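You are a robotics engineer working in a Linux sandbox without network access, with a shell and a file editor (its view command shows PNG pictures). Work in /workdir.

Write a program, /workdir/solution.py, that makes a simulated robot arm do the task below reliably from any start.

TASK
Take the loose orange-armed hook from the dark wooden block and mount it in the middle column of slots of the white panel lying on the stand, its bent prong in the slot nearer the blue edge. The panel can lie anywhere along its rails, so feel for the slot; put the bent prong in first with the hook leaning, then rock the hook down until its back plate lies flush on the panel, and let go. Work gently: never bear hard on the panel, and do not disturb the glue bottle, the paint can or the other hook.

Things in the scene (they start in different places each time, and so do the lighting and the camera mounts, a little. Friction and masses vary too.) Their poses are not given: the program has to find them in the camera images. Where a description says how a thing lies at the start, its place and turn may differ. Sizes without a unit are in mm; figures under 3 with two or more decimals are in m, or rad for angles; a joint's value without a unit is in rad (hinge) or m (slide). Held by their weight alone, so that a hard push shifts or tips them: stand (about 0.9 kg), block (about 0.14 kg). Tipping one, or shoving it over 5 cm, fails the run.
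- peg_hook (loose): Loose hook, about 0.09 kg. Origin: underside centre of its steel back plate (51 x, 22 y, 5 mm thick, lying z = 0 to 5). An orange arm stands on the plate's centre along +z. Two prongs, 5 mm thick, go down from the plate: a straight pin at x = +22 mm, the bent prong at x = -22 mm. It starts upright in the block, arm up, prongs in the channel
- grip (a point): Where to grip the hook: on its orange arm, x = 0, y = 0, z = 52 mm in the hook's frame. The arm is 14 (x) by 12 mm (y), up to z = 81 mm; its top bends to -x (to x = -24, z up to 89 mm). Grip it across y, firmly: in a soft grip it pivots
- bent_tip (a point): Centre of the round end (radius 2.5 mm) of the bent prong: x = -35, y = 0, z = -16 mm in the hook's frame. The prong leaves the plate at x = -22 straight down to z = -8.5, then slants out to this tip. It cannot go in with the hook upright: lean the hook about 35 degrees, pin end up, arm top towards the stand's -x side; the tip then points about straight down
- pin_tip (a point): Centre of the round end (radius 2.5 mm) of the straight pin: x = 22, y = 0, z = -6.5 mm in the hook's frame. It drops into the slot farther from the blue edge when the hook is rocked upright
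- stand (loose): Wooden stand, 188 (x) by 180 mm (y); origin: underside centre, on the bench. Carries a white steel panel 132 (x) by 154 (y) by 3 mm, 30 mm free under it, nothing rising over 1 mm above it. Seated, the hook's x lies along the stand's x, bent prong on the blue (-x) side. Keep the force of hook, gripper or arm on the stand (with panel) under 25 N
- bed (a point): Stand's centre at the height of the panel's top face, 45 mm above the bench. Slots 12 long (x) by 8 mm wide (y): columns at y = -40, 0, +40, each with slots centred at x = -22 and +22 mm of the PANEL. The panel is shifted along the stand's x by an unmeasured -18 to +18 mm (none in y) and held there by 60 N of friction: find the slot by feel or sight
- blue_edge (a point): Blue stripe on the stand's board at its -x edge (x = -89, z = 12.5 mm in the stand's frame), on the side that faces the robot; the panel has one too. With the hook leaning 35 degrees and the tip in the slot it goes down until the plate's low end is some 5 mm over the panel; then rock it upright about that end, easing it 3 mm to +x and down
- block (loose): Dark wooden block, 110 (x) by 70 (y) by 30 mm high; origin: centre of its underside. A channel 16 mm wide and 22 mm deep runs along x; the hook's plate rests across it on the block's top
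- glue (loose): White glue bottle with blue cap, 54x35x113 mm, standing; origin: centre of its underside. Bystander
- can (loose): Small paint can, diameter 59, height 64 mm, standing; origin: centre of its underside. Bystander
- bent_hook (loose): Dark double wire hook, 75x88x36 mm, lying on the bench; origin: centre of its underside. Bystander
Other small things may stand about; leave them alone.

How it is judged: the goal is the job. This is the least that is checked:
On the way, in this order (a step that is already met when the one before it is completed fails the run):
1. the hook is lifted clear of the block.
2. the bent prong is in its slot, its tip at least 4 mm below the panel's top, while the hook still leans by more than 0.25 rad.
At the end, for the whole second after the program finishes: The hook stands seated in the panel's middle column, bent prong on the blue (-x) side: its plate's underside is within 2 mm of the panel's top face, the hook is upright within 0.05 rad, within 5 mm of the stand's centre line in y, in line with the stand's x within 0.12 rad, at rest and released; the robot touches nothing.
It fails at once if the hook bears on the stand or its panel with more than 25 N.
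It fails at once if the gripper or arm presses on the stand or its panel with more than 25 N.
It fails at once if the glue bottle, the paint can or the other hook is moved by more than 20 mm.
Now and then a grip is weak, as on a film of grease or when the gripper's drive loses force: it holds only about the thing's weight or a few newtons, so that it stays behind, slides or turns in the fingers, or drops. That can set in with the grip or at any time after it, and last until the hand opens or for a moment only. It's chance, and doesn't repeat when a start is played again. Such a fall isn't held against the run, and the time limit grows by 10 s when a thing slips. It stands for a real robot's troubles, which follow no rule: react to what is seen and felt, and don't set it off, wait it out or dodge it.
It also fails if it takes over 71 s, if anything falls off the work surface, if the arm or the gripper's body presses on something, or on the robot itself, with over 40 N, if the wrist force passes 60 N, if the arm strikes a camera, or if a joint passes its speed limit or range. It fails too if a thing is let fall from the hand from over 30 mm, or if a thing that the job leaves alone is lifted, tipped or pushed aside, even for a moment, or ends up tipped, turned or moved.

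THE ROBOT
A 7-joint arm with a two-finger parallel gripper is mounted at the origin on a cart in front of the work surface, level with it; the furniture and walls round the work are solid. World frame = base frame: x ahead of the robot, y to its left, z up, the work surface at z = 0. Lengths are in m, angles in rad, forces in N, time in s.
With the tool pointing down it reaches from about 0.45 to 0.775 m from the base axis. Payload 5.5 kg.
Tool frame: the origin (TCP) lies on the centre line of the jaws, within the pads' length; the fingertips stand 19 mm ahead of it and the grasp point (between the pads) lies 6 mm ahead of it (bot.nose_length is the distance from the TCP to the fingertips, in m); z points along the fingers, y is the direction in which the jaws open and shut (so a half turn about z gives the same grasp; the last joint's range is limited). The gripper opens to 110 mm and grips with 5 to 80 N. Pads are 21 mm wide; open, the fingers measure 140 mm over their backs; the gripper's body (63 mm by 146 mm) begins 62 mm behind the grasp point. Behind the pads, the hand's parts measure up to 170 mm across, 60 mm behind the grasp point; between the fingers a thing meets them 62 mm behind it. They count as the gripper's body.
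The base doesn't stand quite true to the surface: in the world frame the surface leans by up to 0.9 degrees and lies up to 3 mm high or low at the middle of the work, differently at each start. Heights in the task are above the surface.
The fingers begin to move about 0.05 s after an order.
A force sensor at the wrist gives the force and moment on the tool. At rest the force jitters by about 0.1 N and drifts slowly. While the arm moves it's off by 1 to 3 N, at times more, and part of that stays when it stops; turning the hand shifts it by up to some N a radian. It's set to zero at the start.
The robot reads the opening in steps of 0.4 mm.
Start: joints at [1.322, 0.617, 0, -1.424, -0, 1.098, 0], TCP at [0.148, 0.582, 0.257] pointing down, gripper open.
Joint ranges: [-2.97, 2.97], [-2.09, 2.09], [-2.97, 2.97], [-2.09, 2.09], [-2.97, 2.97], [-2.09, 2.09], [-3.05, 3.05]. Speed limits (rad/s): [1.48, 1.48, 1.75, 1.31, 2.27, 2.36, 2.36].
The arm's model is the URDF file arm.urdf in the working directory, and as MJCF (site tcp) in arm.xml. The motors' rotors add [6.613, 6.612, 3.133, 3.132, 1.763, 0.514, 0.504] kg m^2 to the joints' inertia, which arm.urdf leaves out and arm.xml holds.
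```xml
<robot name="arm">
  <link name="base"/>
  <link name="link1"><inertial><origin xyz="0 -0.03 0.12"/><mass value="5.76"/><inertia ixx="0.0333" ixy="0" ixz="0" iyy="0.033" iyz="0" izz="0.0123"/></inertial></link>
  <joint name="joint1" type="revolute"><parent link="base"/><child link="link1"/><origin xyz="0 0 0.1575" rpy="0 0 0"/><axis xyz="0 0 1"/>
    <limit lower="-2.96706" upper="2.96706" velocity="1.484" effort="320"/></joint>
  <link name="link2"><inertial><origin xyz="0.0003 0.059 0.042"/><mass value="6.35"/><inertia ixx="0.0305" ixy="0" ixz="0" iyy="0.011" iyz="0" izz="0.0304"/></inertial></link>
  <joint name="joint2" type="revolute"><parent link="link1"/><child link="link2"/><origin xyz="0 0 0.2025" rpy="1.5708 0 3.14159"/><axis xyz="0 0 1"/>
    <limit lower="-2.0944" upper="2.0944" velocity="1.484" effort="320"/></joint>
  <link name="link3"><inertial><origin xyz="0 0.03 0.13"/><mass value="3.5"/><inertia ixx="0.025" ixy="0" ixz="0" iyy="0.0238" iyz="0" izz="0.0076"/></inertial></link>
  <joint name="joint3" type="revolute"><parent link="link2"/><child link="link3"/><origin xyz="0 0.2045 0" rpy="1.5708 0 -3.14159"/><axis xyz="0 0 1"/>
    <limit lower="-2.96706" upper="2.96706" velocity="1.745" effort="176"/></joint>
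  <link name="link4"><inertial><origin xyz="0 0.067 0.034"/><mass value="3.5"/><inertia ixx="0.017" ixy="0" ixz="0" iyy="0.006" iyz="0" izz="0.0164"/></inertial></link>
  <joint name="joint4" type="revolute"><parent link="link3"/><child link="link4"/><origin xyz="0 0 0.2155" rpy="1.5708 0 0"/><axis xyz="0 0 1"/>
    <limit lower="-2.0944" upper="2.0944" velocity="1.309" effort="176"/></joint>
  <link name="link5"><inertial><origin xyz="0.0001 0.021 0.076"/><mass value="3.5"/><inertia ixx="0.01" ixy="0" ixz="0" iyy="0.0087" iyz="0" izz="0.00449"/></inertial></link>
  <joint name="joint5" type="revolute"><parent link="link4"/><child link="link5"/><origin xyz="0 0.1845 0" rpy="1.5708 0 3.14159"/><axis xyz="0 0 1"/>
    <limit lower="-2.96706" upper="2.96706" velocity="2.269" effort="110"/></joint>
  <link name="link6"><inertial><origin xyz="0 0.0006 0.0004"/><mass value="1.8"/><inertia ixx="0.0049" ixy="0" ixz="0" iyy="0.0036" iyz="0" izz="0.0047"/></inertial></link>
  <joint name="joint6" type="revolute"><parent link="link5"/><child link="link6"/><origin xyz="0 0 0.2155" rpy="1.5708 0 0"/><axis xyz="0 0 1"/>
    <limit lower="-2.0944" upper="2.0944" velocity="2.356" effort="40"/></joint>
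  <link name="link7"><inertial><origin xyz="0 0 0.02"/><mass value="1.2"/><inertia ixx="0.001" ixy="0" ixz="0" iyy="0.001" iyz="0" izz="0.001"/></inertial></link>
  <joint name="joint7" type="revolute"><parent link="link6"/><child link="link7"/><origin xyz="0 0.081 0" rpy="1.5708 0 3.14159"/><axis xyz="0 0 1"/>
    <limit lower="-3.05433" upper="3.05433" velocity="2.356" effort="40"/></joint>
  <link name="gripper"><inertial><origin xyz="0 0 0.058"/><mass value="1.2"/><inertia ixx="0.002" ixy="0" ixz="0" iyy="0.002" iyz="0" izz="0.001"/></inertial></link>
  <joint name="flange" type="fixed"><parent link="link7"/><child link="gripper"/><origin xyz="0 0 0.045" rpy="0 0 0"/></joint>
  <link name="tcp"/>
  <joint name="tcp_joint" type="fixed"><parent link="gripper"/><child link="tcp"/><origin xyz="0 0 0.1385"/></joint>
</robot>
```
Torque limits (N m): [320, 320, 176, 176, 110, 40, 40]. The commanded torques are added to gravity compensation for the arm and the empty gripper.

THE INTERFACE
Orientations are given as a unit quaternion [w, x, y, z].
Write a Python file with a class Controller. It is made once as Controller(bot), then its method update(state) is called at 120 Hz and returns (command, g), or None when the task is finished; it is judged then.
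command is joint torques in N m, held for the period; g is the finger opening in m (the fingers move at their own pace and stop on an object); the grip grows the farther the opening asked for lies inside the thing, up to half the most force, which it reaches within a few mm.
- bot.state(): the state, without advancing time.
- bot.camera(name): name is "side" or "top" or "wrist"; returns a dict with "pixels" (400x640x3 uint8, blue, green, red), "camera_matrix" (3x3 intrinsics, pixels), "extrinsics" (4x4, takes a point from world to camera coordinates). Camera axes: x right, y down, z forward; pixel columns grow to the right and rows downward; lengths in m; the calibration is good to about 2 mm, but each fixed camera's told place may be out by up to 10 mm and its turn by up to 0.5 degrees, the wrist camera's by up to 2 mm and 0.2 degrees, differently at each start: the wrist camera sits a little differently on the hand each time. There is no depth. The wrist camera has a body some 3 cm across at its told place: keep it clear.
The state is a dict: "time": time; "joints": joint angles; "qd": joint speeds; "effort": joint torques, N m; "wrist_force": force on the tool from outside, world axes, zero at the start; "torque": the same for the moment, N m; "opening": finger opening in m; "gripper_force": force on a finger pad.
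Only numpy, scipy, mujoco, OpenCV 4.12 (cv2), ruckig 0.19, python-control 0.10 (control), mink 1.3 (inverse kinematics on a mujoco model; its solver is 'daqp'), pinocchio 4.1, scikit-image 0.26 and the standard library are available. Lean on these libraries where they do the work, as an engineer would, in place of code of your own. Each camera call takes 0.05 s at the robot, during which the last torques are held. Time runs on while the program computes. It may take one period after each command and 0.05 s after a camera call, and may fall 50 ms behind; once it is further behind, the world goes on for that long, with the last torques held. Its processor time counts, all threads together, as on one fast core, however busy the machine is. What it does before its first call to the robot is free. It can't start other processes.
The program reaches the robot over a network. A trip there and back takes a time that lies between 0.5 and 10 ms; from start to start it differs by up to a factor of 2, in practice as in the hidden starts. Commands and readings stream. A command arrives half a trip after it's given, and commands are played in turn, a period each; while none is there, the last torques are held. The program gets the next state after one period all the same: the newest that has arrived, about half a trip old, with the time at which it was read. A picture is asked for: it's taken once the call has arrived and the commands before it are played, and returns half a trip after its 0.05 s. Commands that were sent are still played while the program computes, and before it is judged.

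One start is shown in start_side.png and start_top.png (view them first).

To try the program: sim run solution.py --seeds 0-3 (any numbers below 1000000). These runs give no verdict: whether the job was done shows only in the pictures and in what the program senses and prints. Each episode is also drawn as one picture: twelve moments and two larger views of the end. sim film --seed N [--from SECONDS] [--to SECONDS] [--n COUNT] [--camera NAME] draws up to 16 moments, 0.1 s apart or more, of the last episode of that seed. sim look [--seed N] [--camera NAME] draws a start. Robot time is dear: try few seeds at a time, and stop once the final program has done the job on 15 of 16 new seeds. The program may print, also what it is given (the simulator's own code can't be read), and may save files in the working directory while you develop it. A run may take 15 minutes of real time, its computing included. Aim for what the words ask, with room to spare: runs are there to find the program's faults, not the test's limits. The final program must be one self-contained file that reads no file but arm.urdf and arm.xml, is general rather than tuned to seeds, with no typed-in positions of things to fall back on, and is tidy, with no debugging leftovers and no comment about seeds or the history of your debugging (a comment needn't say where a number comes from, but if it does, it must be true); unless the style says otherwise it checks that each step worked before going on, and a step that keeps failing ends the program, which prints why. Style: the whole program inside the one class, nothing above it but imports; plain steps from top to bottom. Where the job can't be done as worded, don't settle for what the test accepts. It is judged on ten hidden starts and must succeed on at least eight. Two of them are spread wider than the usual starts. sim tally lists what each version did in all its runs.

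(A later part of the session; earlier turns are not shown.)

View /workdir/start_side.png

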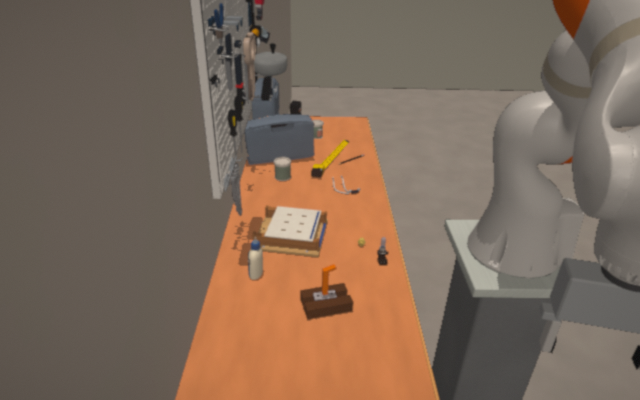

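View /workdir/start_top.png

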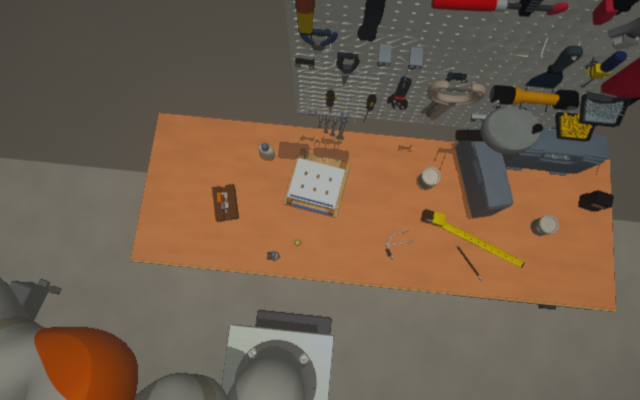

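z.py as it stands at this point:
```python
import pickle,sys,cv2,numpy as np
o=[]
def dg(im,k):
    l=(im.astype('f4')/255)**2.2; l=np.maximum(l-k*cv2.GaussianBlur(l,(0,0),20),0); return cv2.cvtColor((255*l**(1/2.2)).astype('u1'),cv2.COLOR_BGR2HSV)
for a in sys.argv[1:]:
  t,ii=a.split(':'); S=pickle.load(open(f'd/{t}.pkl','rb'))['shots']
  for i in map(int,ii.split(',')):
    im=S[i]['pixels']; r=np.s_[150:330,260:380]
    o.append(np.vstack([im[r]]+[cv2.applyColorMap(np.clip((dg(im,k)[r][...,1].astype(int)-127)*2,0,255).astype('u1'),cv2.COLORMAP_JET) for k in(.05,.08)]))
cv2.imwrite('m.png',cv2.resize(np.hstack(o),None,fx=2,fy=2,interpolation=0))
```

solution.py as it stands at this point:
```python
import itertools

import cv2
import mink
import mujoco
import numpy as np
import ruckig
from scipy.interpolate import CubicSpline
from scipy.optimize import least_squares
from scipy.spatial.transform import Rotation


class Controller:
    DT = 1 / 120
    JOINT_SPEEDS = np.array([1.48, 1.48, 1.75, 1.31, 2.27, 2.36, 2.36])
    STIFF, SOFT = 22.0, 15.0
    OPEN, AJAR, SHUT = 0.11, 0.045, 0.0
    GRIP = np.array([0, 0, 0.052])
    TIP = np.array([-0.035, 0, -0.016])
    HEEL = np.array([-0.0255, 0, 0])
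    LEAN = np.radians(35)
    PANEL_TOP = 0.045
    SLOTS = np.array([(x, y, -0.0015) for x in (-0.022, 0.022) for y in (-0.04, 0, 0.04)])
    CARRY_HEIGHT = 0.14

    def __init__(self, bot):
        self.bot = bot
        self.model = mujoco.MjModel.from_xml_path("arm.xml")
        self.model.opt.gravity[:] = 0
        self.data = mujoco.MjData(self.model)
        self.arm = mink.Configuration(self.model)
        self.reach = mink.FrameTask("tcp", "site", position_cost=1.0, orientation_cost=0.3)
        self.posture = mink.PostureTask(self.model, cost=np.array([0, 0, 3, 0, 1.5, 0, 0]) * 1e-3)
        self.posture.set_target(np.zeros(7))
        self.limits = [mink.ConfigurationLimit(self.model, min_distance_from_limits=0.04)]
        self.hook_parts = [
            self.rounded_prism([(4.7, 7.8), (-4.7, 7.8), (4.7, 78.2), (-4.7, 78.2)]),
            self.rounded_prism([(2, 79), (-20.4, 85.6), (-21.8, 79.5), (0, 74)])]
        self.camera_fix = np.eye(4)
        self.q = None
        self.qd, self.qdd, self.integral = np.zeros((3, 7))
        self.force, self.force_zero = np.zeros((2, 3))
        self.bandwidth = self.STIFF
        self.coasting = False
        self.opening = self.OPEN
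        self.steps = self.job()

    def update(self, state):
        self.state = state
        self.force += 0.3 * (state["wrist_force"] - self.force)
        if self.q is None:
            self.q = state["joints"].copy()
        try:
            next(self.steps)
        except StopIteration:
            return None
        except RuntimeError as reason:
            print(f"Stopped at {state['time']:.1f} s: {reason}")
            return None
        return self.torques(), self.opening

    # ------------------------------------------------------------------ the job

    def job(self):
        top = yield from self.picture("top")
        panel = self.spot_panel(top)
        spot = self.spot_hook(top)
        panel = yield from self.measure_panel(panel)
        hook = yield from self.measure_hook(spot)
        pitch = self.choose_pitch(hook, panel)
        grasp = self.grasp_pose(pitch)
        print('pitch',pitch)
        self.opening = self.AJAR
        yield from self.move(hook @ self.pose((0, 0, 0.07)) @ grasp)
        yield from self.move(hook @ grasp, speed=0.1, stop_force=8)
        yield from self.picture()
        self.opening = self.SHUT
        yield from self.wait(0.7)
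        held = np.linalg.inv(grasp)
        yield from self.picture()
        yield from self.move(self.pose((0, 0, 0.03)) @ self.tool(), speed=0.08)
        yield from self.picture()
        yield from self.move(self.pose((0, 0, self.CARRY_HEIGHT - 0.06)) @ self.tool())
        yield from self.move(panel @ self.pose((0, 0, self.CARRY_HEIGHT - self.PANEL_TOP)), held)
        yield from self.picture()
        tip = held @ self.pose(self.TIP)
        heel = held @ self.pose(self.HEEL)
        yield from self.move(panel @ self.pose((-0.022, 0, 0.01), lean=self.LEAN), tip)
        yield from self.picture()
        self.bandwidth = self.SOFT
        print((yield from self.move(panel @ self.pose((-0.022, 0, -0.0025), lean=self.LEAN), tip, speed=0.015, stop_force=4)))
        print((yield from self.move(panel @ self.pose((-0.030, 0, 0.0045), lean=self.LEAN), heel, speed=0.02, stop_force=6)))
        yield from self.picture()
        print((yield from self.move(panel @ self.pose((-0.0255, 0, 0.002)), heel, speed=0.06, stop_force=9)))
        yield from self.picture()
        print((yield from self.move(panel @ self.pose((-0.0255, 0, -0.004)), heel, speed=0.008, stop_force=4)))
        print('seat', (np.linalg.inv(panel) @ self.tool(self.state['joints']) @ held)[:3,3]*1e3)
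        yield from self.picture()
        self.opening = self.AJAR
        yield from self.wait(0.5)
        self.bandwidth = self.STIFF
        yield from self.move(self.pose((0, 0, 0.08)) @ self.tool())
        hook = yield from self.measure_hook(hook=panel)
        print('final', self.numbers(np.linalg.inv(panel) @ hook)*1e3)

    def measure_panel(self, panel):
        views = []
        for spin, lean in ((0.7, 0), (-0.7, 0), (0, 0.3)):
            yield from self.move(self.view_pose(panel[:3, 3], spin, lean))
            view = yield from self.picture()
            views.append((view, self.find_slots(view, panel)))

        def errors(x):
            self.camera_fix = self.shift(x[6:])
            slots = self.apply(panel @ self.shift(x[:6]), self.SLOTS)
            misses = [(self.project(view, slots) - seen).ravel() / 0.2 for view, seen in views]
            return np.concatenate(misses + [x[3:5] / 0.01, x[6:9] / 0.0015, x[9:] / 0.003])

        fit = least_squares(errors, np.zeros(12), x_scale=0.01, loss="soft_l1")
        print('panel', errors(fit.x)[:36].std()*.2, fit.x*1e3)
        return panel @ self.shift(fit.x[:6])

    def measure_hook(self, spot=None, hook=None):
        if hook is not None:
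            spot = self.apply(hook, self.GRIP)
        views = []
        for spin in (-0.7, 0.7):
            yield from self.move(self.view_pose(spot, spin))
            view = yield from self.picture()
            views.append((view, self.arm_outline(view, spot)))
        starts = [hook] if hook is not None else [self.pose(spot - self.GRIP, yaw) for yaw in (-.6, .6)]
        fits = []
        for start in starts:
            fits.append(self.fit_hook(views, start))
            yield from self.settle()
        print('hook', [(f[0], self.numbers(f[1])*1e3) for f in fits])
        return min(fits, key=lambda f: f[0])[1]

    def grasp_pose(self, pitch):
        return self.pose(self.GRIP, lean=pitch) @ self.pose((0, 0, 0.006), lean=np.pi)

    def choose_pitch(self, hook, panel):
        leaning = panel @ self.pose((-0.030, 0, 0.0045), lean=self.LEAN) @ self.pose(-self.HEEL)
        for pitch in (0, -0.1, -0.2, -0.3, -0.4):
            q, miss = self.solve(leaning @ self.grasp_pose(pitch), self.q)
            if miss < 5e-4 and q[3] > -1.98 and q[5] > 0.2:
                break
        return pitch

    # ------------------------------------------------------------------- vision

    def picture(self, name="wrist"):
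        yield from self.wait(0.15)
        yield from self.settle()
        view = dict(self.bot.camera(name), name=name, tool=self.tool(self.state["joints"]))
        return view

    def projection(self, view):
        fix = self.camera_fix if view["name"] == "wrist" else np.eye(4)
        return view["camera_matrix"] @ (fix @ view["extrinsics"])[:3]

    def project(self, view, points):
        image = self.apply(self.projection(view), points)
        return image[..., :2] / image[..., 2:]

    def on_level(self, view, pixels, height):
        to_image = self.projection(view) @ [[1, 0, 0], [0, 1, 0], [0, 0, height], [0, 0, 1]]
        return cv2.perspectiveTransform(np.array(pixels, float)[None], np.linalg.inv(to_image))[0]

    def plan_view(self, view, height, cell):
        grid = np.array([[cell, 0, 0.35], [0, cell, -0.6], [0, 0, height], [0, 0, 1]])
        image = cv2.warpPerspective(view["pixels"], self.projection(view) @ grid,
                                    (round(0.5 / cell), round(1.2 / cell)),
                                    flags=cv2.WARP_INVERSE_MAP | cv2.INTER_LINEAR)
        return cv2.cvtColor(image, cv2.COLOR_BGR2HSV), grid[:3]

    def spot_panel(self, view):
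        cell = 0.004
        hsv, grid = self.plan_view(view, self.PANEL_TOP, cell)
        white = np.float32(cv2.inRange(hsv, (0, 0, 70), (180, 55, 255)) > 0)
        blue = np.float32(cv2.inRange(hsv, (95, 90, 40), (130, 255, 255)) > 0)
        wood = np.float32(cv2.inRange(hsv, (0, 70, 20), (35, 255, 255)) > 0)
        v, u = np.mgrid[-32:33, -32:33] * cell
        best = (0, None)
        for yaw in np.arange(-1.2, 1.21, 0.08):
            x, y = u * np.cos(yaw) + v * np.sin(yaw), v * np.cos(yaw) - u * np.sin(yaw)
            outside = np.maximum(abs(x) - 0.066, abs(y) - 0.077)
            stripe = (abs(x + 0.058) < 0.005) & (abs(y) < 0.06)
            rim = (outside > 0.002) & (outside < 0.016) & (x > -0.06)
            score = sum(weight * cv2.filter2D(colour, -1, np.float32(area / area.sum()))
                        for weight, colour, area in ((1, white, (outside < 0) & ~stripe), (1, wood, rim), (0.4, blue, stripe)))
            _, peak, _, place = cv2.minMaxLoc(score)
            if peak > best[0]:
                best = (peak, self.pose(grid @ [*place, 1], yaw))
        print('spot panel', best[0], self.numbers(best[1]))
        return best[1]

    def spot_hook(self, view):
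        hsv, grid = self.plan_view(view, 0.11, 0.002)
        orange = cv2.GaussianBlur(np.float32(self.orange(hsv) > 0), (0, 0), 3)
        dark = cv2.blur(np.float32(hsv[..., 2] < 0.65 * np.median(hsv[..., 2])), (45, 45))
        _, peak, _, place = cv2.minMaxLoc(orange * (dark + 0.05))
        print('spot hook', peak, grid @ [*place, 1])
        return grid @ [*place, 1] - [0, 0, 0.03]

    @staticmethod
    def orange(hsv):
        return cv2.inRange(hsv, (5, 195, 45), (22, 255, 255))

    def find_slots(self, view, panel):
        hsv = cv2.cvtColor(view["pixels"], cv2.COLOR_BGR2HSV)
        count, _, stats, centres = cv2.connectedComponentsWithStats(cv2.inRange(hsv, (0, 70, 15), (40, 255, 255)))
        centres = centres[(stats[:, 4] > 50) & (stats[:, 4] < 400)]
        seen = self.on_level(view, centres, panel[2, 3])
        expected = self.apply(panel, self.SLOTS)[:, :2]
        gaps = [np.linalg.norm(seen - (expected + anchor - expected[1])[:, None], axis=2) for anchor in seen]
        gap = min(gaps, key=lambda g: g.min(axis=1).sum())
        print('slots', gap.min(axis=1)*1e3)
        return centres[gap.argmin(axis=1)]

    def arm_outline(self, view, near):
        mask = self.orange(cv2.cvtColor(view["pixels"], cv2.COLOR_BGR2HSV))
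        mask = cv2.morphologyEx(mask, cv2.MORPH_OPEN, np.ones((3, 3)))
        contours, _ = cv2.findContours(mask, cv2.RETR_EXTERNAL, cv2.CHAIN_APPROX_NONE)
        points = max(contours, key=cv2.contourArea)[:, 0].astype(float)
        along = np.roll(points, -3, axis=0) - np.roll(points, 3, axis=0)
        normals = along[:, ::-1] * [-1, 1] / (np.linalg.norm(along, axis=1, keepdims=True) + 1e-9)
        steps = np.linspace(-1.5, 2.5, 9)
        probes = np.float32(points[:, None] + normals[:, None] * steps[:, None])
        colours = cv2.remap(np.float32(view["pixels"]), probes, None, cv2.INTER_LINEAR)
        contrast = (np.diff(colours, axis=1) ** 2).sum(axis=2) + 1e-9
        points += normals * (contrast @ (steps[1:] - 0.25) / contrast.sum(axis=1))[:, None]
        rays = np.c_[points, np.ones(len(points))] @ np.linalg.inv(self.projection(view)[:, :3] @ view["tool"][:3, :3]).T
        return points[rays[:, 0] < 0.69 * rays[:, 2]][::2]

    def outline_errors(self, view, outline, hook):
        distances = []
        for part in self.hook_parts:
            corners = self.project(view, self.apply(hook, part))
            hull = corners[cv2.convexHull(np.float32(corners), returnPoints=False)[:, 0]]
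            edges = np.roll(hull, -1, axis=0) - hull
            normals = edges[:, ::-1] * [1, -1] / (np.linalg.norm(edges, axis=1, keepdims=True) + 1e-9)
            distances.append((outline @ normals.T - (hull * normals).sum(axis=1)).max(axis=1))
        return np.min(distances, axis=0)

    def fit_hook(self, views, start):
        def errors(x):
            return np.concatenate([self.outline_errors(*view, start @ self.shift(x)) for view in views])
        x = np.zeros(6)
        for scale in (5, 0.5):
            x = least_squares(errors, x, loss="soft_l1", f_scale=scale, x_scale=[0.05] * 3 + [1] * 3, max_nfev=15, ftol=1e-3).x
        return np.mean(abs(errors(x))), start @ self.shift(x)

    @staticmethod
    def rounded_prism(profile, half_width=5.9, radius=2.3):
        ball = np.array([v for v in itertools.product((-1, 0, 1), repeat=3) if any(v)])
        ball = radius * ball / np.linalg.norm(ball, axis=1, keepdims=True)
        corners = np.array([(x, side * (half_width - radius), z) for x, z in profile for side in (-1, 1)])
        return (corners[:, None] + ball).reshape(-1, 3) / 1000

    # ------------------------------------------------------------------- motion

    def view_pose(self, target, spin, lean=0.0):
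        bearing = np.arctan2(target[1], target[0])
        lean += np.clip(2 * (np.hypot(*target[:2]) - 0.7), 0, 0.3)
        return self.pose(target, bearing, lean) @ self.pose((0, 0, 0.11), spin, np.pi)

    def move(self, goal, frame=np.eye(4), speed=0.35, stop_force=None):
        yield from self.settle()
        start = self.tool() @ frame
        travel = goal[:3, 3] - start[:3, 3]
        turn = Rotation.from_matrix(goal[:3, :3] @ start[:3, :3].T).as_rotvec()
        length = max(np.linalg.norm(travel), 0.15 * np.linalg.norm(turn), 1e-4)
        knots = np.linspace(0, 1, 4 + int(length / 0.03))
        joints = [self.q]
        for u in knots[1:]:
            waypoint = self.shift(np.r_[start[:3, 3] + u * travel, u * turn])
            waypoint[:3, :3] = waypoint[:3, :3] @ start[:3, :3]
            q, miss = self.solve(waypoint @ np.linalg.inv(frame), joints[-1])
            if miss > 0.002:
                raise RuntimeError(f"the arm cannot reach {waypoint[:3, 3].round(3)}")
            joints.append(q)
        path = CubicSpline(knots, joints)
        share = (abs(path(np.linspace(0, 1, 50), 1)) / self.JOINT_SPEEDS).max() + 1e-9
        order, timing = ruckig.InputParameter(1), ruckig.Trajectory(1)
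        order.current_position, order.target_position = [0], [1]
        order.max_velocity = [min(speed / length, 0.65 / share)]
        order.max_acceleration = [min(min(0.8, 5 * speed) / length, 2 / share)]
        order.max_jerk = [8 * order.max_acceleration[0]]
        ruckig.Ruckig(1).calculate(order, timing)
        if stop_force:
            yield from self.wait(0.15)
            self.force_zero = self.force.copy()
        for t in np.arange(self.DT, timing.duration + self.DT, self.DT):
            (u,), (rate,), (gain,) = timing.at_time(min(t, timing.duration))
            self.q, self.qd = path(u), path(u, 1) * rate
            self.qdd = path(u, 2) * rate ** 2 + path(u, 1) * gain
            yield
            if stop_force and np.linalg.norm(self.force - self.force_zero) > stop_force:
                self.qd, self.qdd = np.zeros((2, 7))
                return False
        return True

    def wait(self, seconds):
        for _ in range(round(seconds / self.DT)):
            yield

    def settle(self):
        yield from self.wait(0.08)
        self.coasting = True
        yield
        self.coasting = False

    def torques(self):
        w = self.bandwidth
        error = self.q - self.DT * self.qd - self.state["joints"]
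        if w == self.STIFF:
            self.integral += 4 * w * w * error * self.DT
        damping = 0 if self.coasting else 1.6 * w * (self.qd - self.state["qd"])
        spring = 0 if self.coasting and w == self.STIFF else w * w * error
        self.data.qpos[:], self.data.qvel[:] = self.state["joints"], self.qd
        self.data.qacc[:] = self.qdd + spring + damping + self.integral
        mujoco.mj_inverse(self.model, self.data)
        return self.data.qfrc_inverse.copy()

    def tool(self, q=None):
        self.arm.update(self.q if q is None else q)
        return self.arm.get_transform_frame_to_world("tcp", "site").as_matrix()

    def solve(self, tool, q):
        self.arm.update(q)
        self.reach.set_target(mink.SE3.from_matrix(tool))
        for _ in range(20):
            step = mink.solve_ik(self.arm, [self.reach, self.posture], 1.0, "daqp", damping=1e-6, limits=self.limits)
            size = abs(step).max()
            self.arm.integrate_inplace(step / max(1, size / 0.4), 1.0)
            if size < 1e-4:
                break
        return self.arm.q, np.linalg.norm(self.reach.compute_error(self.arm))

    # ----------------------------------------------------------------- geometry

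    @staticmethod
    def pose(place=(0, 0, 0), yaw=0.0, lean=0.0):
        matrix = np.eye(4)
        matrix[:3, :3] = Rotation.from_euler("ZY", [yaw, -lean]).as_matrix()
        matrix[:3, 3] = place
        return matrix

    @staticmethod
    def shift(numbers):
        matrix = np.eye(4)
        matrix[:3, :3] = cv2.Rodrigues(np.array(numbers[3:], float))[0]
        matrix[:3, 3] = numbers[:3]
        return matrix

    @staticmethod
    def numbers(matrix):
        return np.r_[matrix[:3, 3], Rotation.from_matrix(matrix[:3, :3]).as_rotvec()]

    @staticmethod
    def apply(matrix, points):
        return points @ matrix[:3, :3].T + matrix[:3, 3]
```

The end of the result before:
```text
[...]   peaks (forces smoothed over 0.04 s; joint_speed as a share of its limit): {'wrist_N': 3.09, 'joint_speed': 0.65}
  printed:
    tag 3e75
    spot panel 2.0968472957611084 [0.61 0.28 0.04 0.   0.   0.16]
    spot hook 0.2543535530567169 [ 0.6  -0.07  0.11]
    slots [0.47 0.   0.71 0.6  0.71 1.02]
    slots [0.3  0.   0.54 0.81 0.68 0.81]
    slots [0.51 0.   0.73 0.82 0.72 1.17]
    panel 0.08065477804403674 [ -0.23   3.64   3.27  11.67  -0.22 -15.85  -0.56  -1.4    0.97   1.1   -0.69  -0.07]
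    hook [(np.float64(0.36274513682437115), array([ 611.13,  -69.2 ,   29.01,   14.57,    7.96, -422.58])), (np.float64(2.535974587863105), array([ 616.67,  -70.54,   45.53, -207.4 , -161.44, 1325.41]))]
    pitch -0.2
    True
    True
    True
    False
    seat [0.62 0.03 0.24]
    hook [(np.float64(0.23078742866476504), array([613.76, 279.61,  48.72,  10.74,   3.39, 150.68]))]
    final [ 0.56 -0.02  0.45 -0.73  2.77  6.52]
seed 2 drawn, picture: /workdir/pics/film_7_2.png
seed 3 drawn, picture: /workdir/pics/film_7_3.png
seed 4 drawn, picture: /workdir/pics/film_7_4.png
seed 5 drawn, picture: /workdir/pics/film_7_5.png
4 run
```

```bash
cd /workdir; sed -i 's/for k in(.05,.08)/for k in(0,.05)/; s/-127)\*2/-64)*4\/\/3/' z.py; python z.py 8b63:4,5,8,10,14 db62:4,5,15; python - <<'E'
import pickle,cv2,numpy as np
from scipy.optimize import least_squares
for t in '1e4f db62 3295 8b63 3e75'.split():
  S=pickle.load(open(f'd/{t}.pkl','rb'))['shots']; print(t)
  for i in (1,4,8,12):
    l=(S[i]['pixels'].astype('f4')/255)**2.2; o=[]
    for sg in(10,15,20,30):
      b=cv2.GaussianBlur(l,(0,0),sg); r=np.s_[334:398,200:440]
      y=(l[r][...,2]-l[r][...,0]).ravel(); x=(b[r][...,2]-b[r][...,0]).ravel()
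      p=np.polyfit(x,y,1); o+=[p[0].round(3),(np.std(y-np.polyval(p,x))*1e3).round(2)]
    print(np.array(o))
E
```

View /workdir/m.png

```text
1e4f
[0.031 2.18  0.023 2.15  0.02  2.13  0.019 2.14 ]
[0.039 2.53  0.029 2.5   0.027 2.47  0.028 2.45 ]
[0.113 3.22  0.076 3.11  0.062 3.05  0.052 3.01 ]
[0.069 1.85  0.059 1.79  0.057 1.74  0.054 1.7  ]
db62
[-2.00e-03  1.98e+00 -1.00e-03  1.98e+00 -1.00e-03  1.98e+00 -1.00e-03
  1.98e+00]
[-0.    1.52 -0.    1.52 -0.    1.52 -0.    1.52]
[-1.00e-03  1.55e+00 -1.00e-03  1.55e+00 -0.00e+00  1.55e+00 -0.00e+00
  1.55e+00]
[-1.00e-03  1.34e+00 -1.00e-03  1.34e+00 -1.00e-03  1.34e+00 -1.00e-03
  1.34e+00]
3295
[ 0.    1.88 -0.    1.88 -0.    1.88 -0.    1.88]
[ 0.    1.86 -0.    1.86 -0.    1.86 -0.    1.86]
[1.00e-03 1.95e+00 1.00e-03 1.95e+00 0.00e+00 1.95e+00 0.00e+00 1.95e+00]
[1.00e-03 2.01e+00 0.00e+00 2.01e+00 0.00e+00 2.01e+00 0.00e+00 2.01e+00]
8b63
[0.294 1.59  0.109 1.57  0.075 1.52  0.061 1.47 ]
[0.364 1.95  0.141 1.93  0.094 1.76  0.069 1.56 ]
[0.468 1.97  0.184 2.02  0.12  1.9   0.08  1.75 ]
[0.307 1.72  0.12  1.7   0.084 1.62  0.065 1.53 ]
3e75
[ 1.00e-03  1.41e+00  0.00e+00  1.41e+00  0.00e+00  1.41e+00 -0.00e+00
  1.41e+00]
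[ 0.00e+00  1.45e+00 -1.00e-03  1.45e+00 -1.00e-03  1.45e+00 -1.00e-03
  1.45e+00]
[0.004 1.53  0.    1.53  0.    1.53  0.    1.53 ]
[-7.00e-03  1.36e+00 -1.00e-03  1.36e+00 -0.00e+00  1.36e+00  0.00e+00
  1.36e+00]
```

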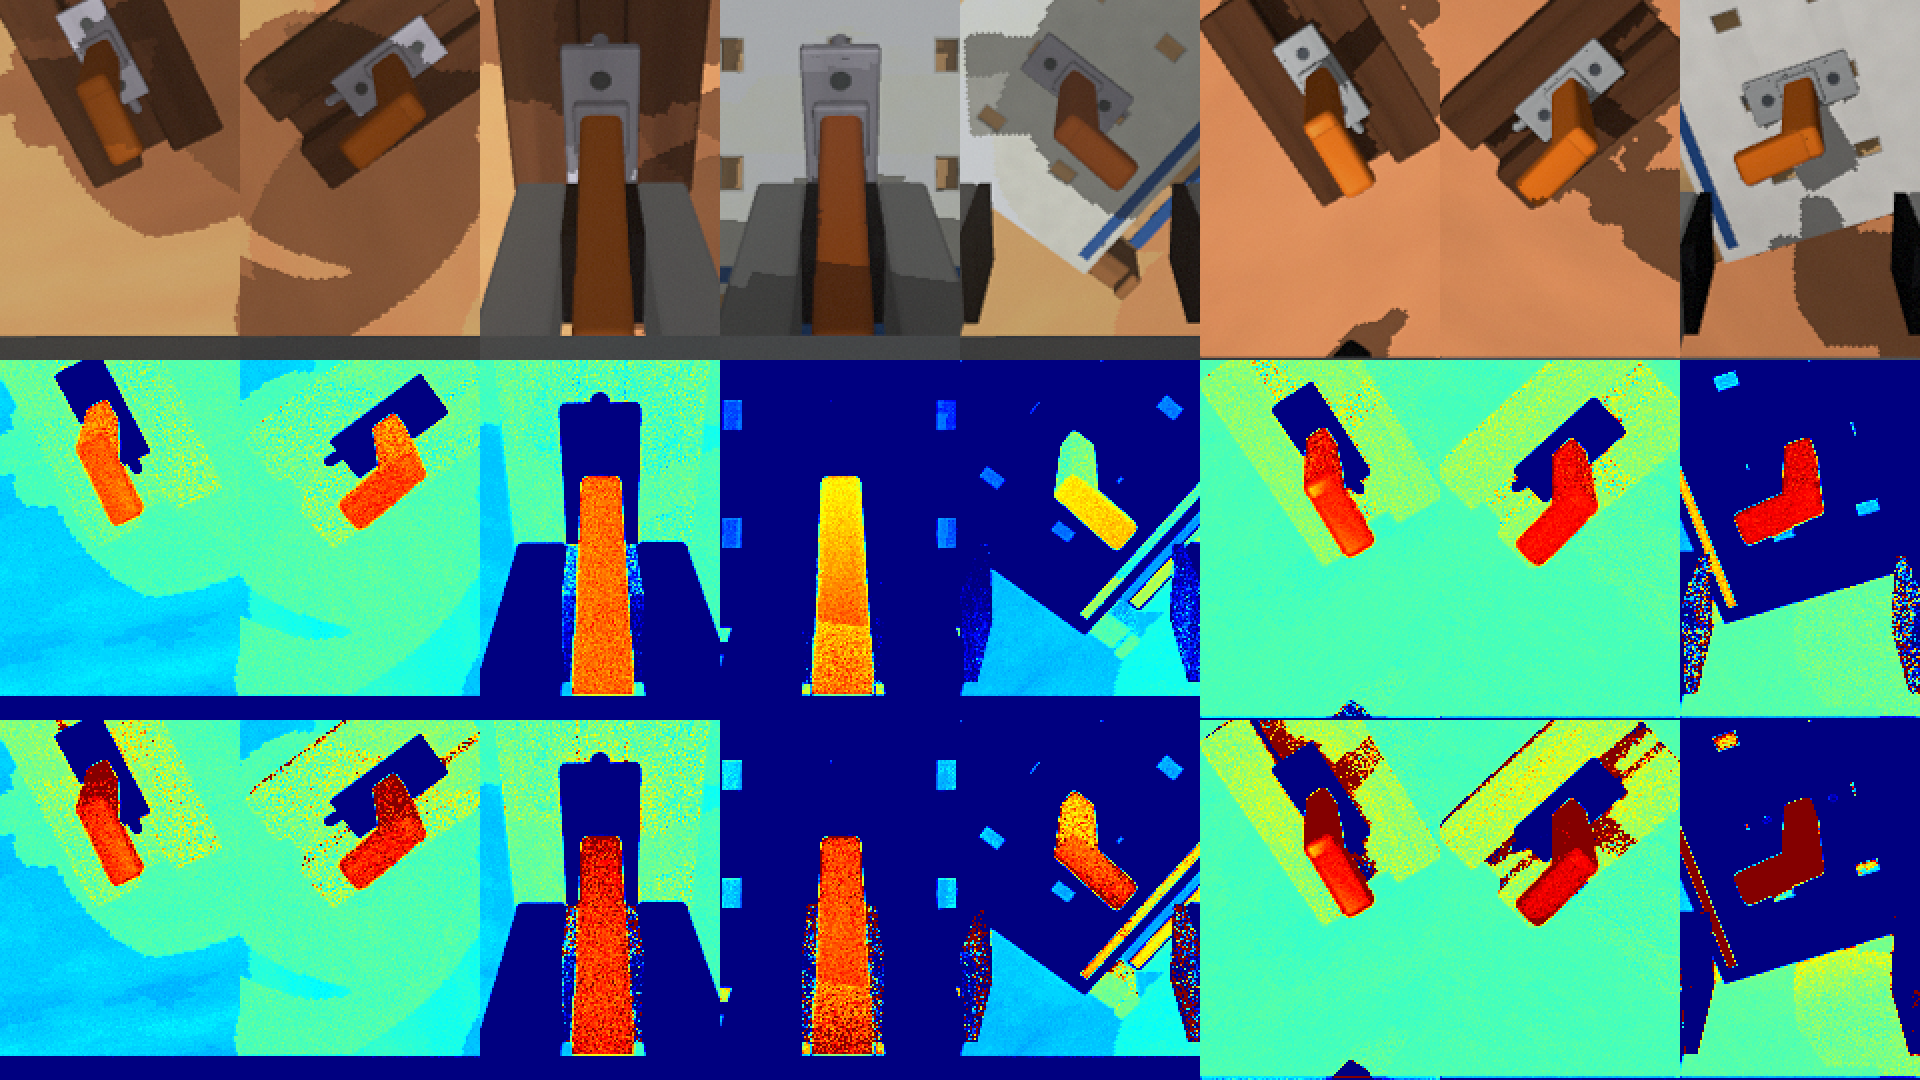

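```bash
cd /workdir; python - <<'E'
import pickle,cv2,numpy as np
np.set_printoptions(precision=3,suppress=True)
S=pickle.load(open('d/1e4f.pkl','rb'))['shots']
P=lambda v:v['camera_matrix']@v['extrinsics'][:3]
k=1920/1882
def tri(a,p,b,q):
    X=cv2.triangulatePoints(P(a),P(b),np.array(p,float)[:,None],np.array(q,float)[:,None]); return X[:3,0]/X[3,0]
print(tri(S[2],(729*k-640,94*k),S[10],(321*k,1217*k-1200)))
print(tri(S[2],(729*k-640,94*k),S[14],(768*k-640,1686*k-1600)))
D=pickle.load(open('d/p0.pkl','rb'))
o=[]
for n in('side','top'):
    im=cv2.resize(D[n]['pixels'],None,fx=2,fy=2)
    for x,c in((.75,(0,255,0)),(.8,(0,0,255))):
      for y in(.1,-.1,-.3):
        X=np.array([[x,y,z,1] for z in(0,.1,.2,.3,.4,.5)])@P(D[n]).T; u=(X[:,:2]/X[:,2:]*2).astype('i4'); cv2.polylines(im,[u],0,c)
        for p in u: cv2.circle(im,tuple(p),2,c)
    o.append(im)
cv2.imwrite('m.png',np.vstack(o))
for t in '1e4f db62 3295 8b63 3e75'.split():
    L=np.array(pickle.load(open(f'd/{t}.pkl','rb'))['log']); g=L[L[:,35]<.013,36]; print(t,g.min(),np.percentile(g,[1,5,50]))
E
for s in $(seq 10 33); do sim look --seed $s --camera top; done | tail -1
```

View /workdir/m.png

```text
[ 0.776 -0.115  0.028]
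[ 0.772 -0.117  0.035]
1e4f 0.0 [39.999 39.999 39.999]
db62 0.00011742729839170352 [39.998 39.998 39.999]
3295 0.0 [39.999 40.    40.   ]
8b63 0.0 [39.928 39.93  39.931]
3e75 0.0 [40. 40. 40.]
picture: /workdir/pics/look_31.png
```

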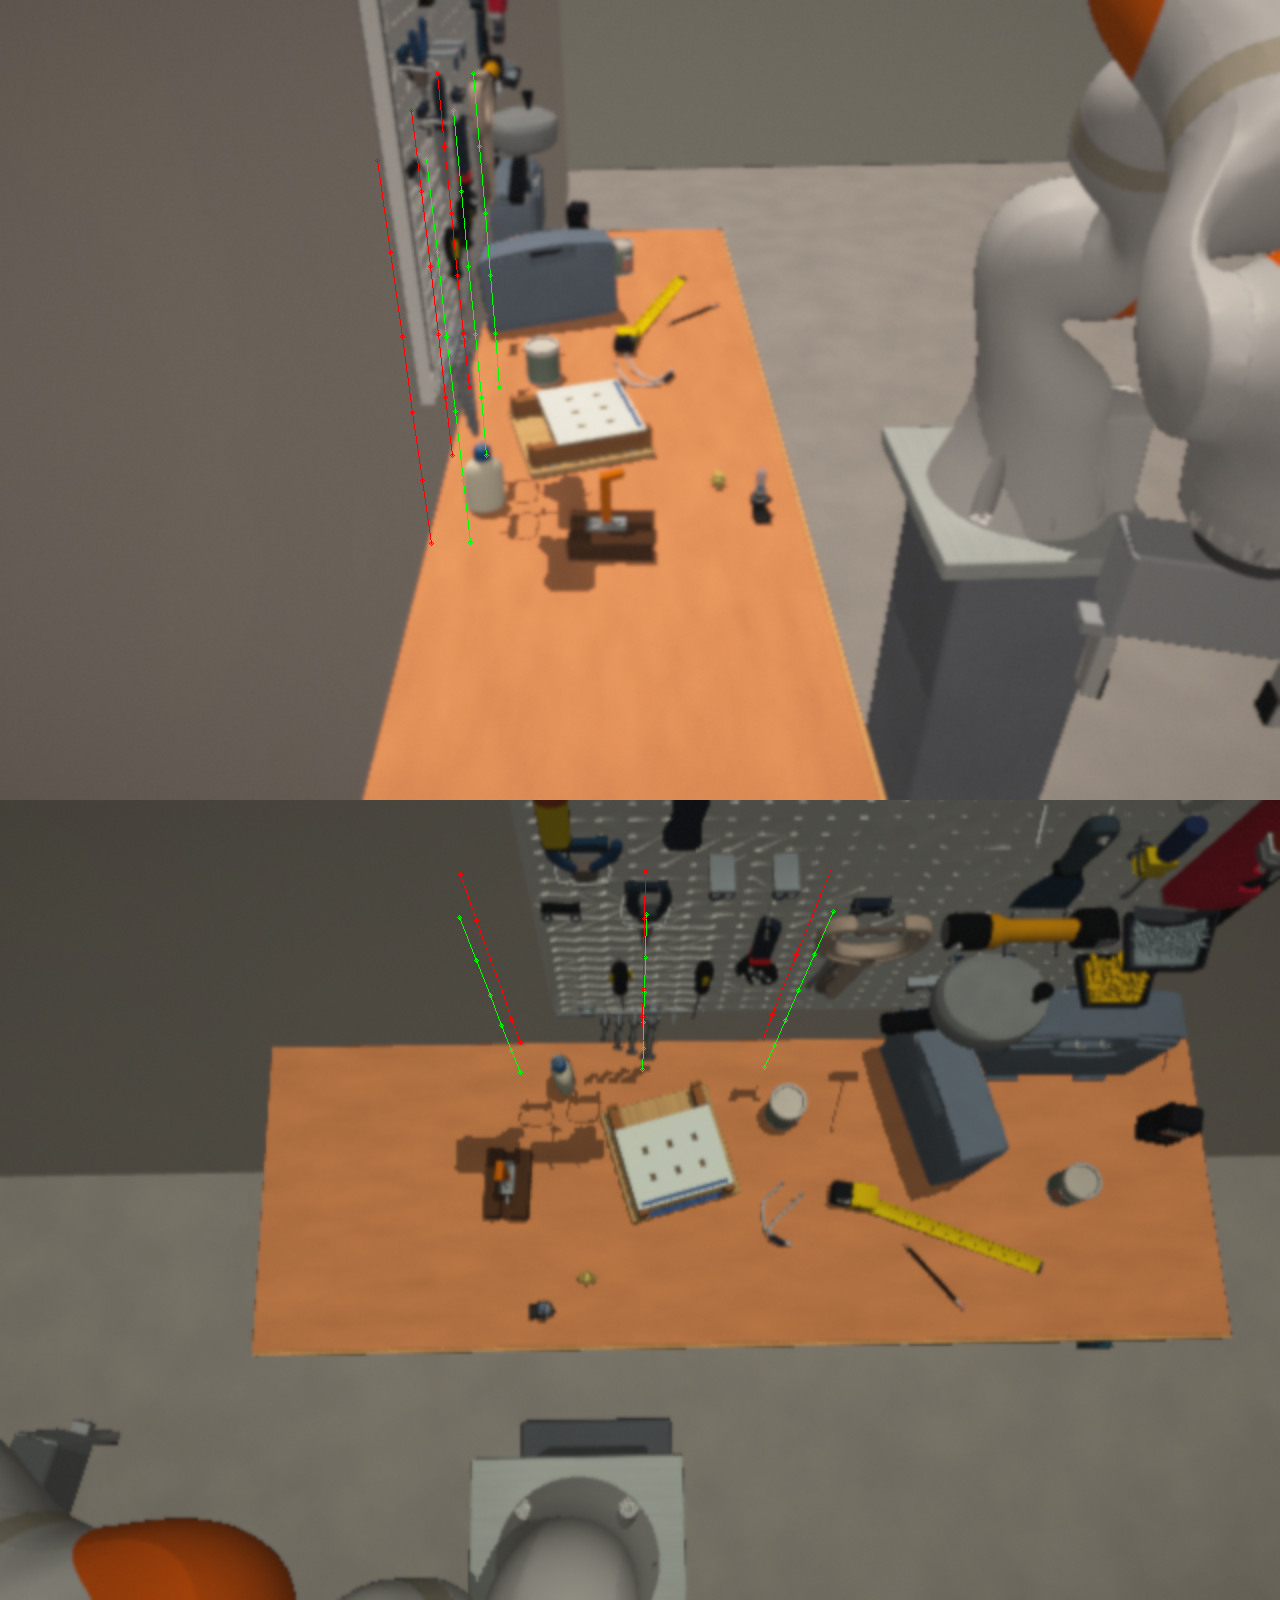

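```bash
cd /workdir; python - <<'E'
import re
s=open('solution.py').read()
a=s.index('        orange = cv2.GaussianBlur(np.float32(self.orange(hsv) > 0)'); b=s.index('        dark = ')
s=s[:a]+'        orange = cv2.GaussianBlur(np.maximum(np.float32(self.vividness(hsv)) - 165, 0), (0, 0), 3)\n'+s[b:]
s=s.replace('''    def find_slots''','''    @staticmethod
    def vividness(hsv):
        return hsv[..., 1] & cv2.inRange(hsv, (3, 0, 40), (21, 255, 255))

    def find_slots''')
open('solution.py','w').write(s)
E
cat > co.py <<'E'
import pickle,numpy as np,cv2,solution
np.set_printoptions(precision=3,suppress=True)
c=solution.Controller(None); v=dict(pickle.load(open('d/p0.pkl','rb'))['top'],name='top'); o=[]
for i in range(8,32):
    v['pixels']=cv2.imread(f'pics/look_{i}.png'); P=c.spot_panel(v); h=c.spot_hook(v); im=v['pixels'].copy()
    for p in c.project(v,c.apply(P,c.SLOTS)): cv2.circle(im,tuple(p.round().astype(int)),1,(0,0,255),-1)
    cv2.circle(im,tuple(c.project(v,h+[0,0,.03]).astype(int)),9,(0,255,0))
    o.append(cv2.resize(im[105:295,120:440],None,fx=1.5,fy=1.5))
cv2.imwrite('m.png',np.vstack([np.hstack(o[k:k+4]) for k in range(0,24,4)]))
E
python co.py | paste - -
```

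View /workdir/m.png

```text
spot panel 1.9039264917373657 [ 0.59   0.124  0.045  0.     0.    -0.16 ]	spot hook 28.27676010131836 [ 0.478 -0.23   0.11 ]
spot panel 1.934072494506836 [ 0.57  -0.124  0.045  0.     0.     0.16 ]	spot hook 35.62201690673828 [0.484 0.06  0.11 ]
spot panel 1.984279751777649 [ 0.582 -0.088  0.045  0.     0.    -0.24 ]	spot hook 30.139013290405273 [0.504 0.286 0.11 ]
spot panel 1.9613773822784424 [ 0.558 -0.268  0.045  0.     0.    -0.16 ]	spot hook 24.919816970825195 [0.582 0.238 0.11 ]
spot panel 1.984720230102539 [0.446 0.224 0.045 0.    0.    0.16 ]	spot hook 22.640501022338867 [ 0.534 -0.138  0.11 ]
spot panel 1.9349089860916138 [ 0.526  0.144  0.045  0.     0.    -0.32 ]	spot hook 14.064915657043457 [ 0.482 -0.152  0.11 ]
spot panel 2.0892746448516846 [0.574 0.192 0.045 0.    0.    0.08 ]	spot hook 29.6676025390625 [ 0.47 -0.23  0.11]
spot panel 1.9723849296569824 [0.566 0.196 0.045 0.    0.    0.32 ]	spot hook 32.1824951171875 [ 0.578 -0.108  0.11 ]
spot panel 1.9155579805374146 [ 0.57  -0.136  0.045  0.     0.     0.16 ]	spot hook 30.593603134155273 [0.45  0.238 0.11 ]
spot panel 1.9079078435897827 [ 0.566  0.192  0.045  0.     0.    -0.24 ]	spot hook 30.11598014831543 [ 0.524 -0.188  0.11 ]
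spot panel 1.9933826923370361 [ 0.522 -0.092  0.045  0.     0.    -0.08 ]	spot hook 36.39213943481445 [0.538 0.102 0.11 ]
spot panel 1.929335117340088 [ 0.446  0.164  0.045  0.     0.    -0.24 ]	spot hook 32.486934661865234 [ 0.428 -0.256  0.11 ]
spot panel 1.984578013420105 [ 0.57  -0.172  0.045  0.     0.     0.   ]	spot hook 32.31114196777344 [0.534 0.168 0.11 ]
spot panel 1.9479259252548218 [ 0.486 -0.128  0.045  0.     0.    -0.16 ]	spot hook 26.704143524169922 [0.562 0.14  0.11 ]
spot panel 2.118304967880249 [ 0.522  0.264  0.045  0.     0.    -0.24 ]	spot hook 28.020076751708984 [ 0.526 -0.222  0.11 ]
spot panel 1.9273154735565186 [0.59  0.192 0.045 0.    0.    0.08 ]	spot hook 10.560126304626465 [ 0.596 -0.144  0.11 ]
spot panel 1.9452574253082275 [0.57  0.2   0.045 0.    0.    0.08 ]	spot hook 16.503746032714844 [ 0.532 -0.186  0.11 ]
spot panel 1.9882818460464478 [ 0.59  -0.188  0.045  0.     0.    -0.08 ]	spot hook 30.84937858581543 [0.516 0.268 0.11 ]
spot panel 2.034960985183716 [ 0.602  0.3    0.045  0.     0.    -0.24 ]	spot hook 32.669742584228516 [ 0.394 -0.216  0.11 ]
spot panel 1.9428342580795288 [ 0.594  0.204  0.045  0.     0.    -0.16 ]	spot hook 18.885055541992188 [ 0.452 -0.13   0.11 ]
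spot panel 1.9340605735778809 [0.494 0.12  0.045 0.    0.    0.   ]	spot hook 19.69333267211914 [ 0.48 -0.18  0.11]
spot panel 2.1162893772125244 [ 0.606 -0.14   0.045  0.     0.     0.   ]	spot hook 39.95943069458008 [0.45  0.142 0.11 ]
spot panel 2.06892728805542 [ 0.606 -0.06   0.045  0.     0.    -0.08 ]	spot hook 34.09953689575195 [0.456 0.202 0.11 ]
spot panel 2.1195545196533203 [0.526 0.192 0.045 0.    0.    0.08 ]	spot hook 15.36241340637207 [ 0.472 -0.106  0.11 ]
```

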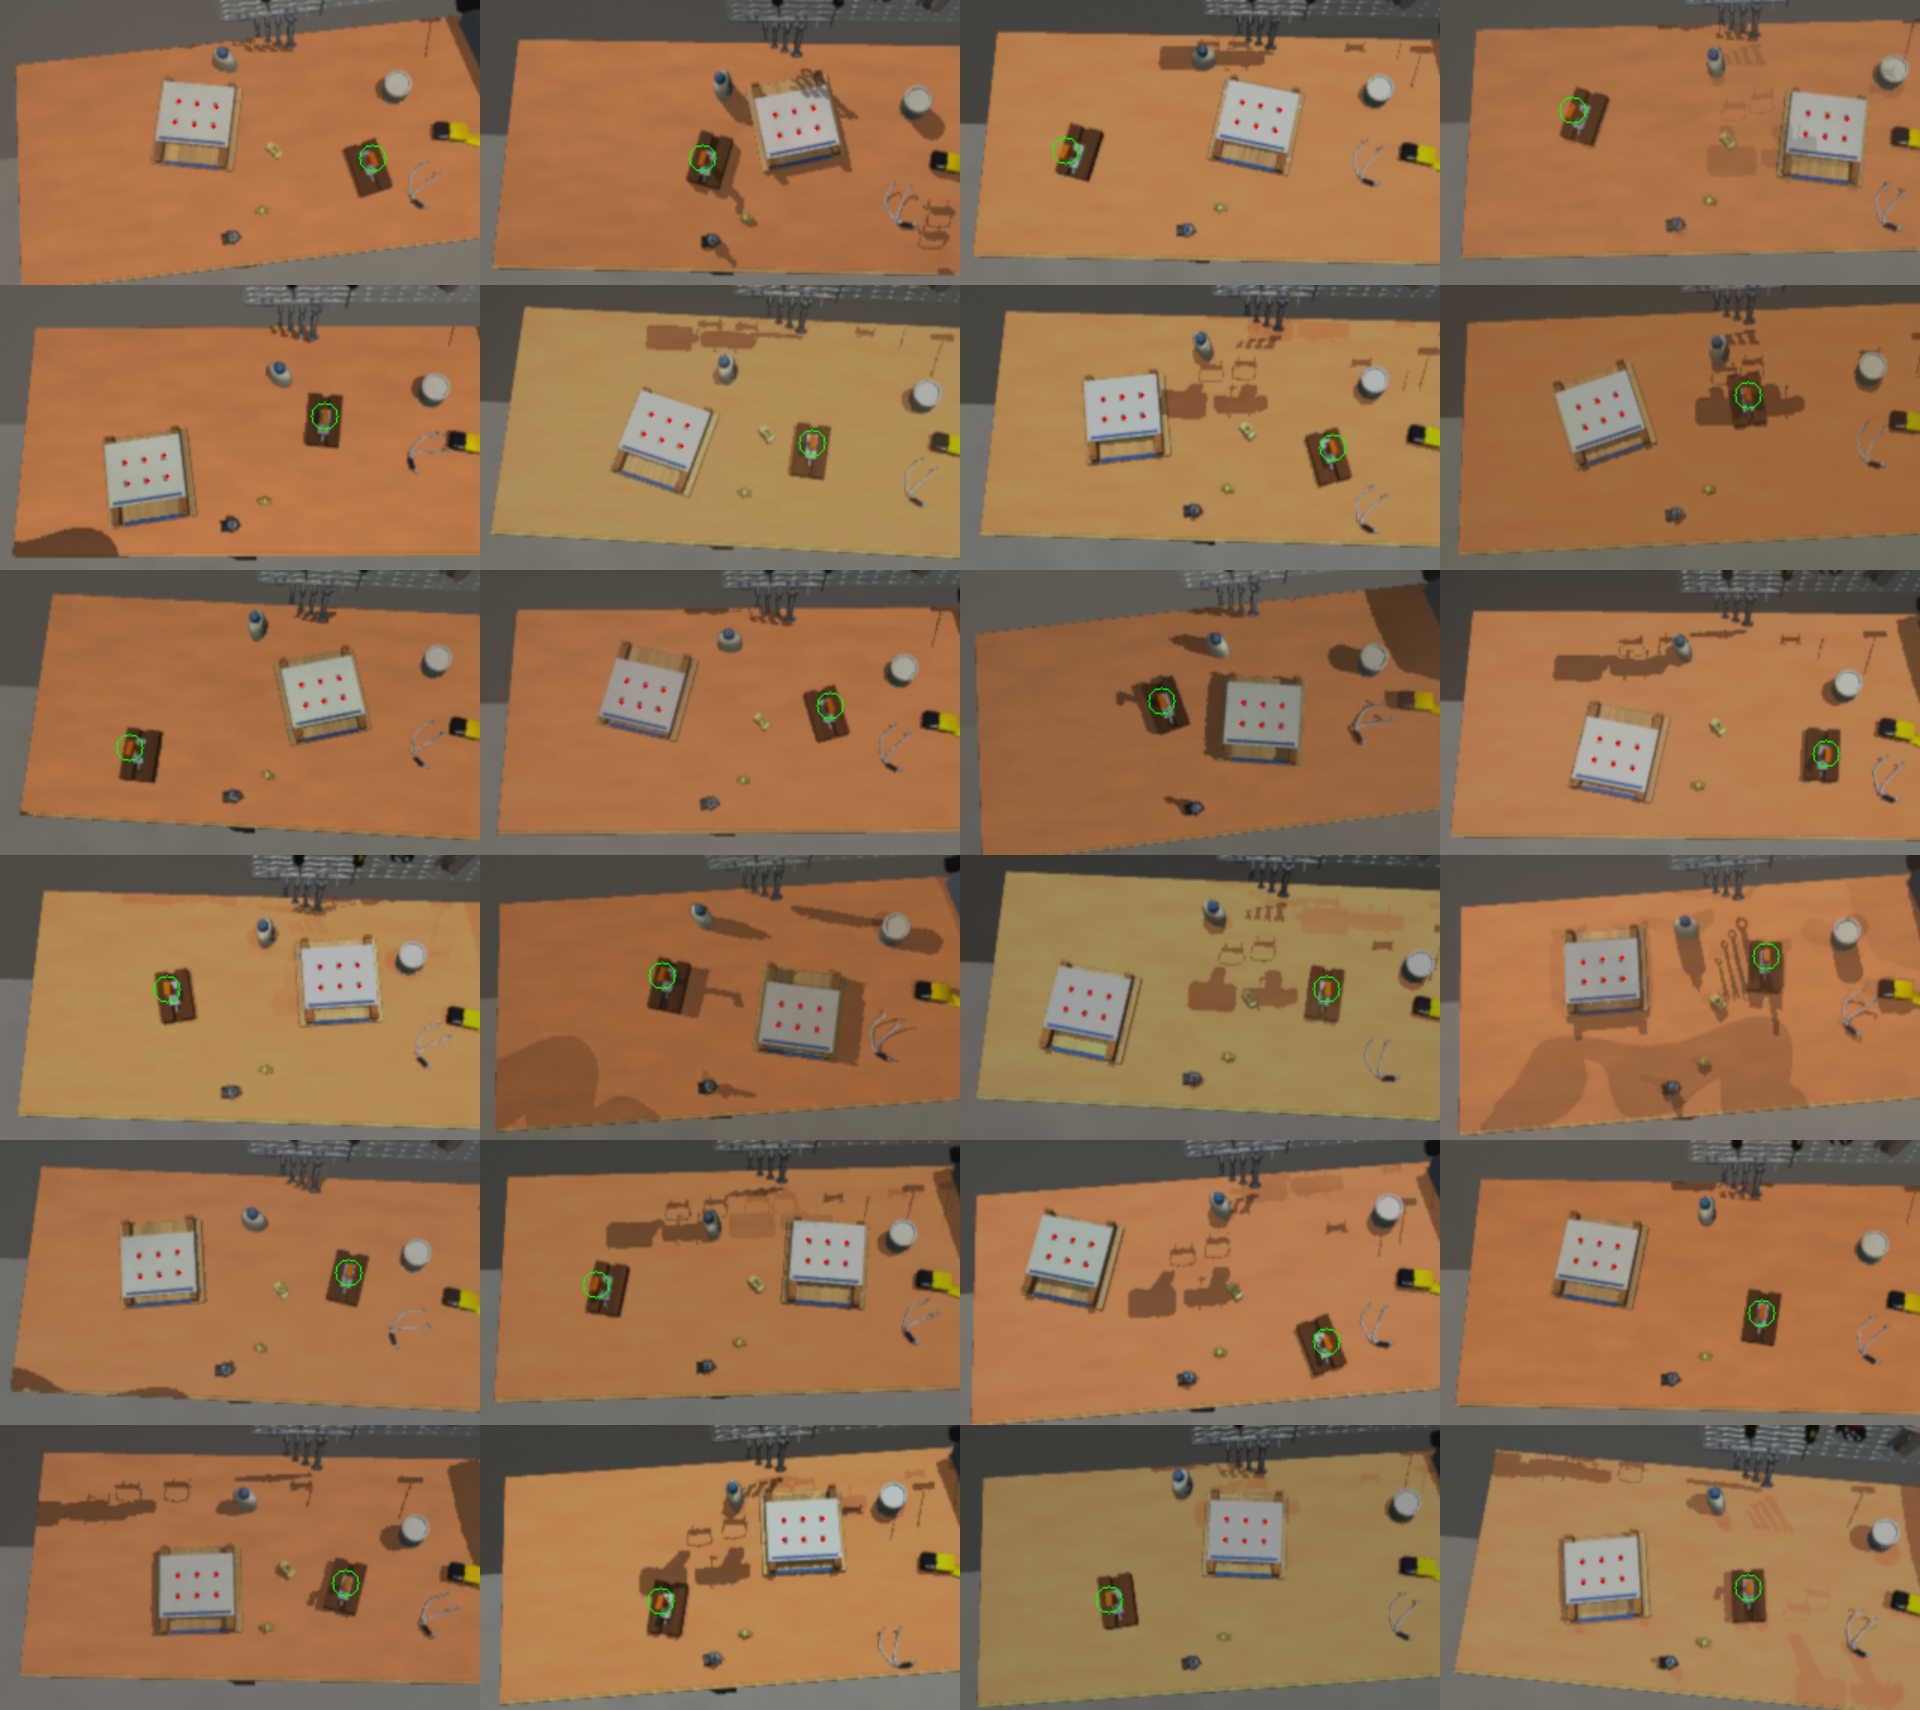

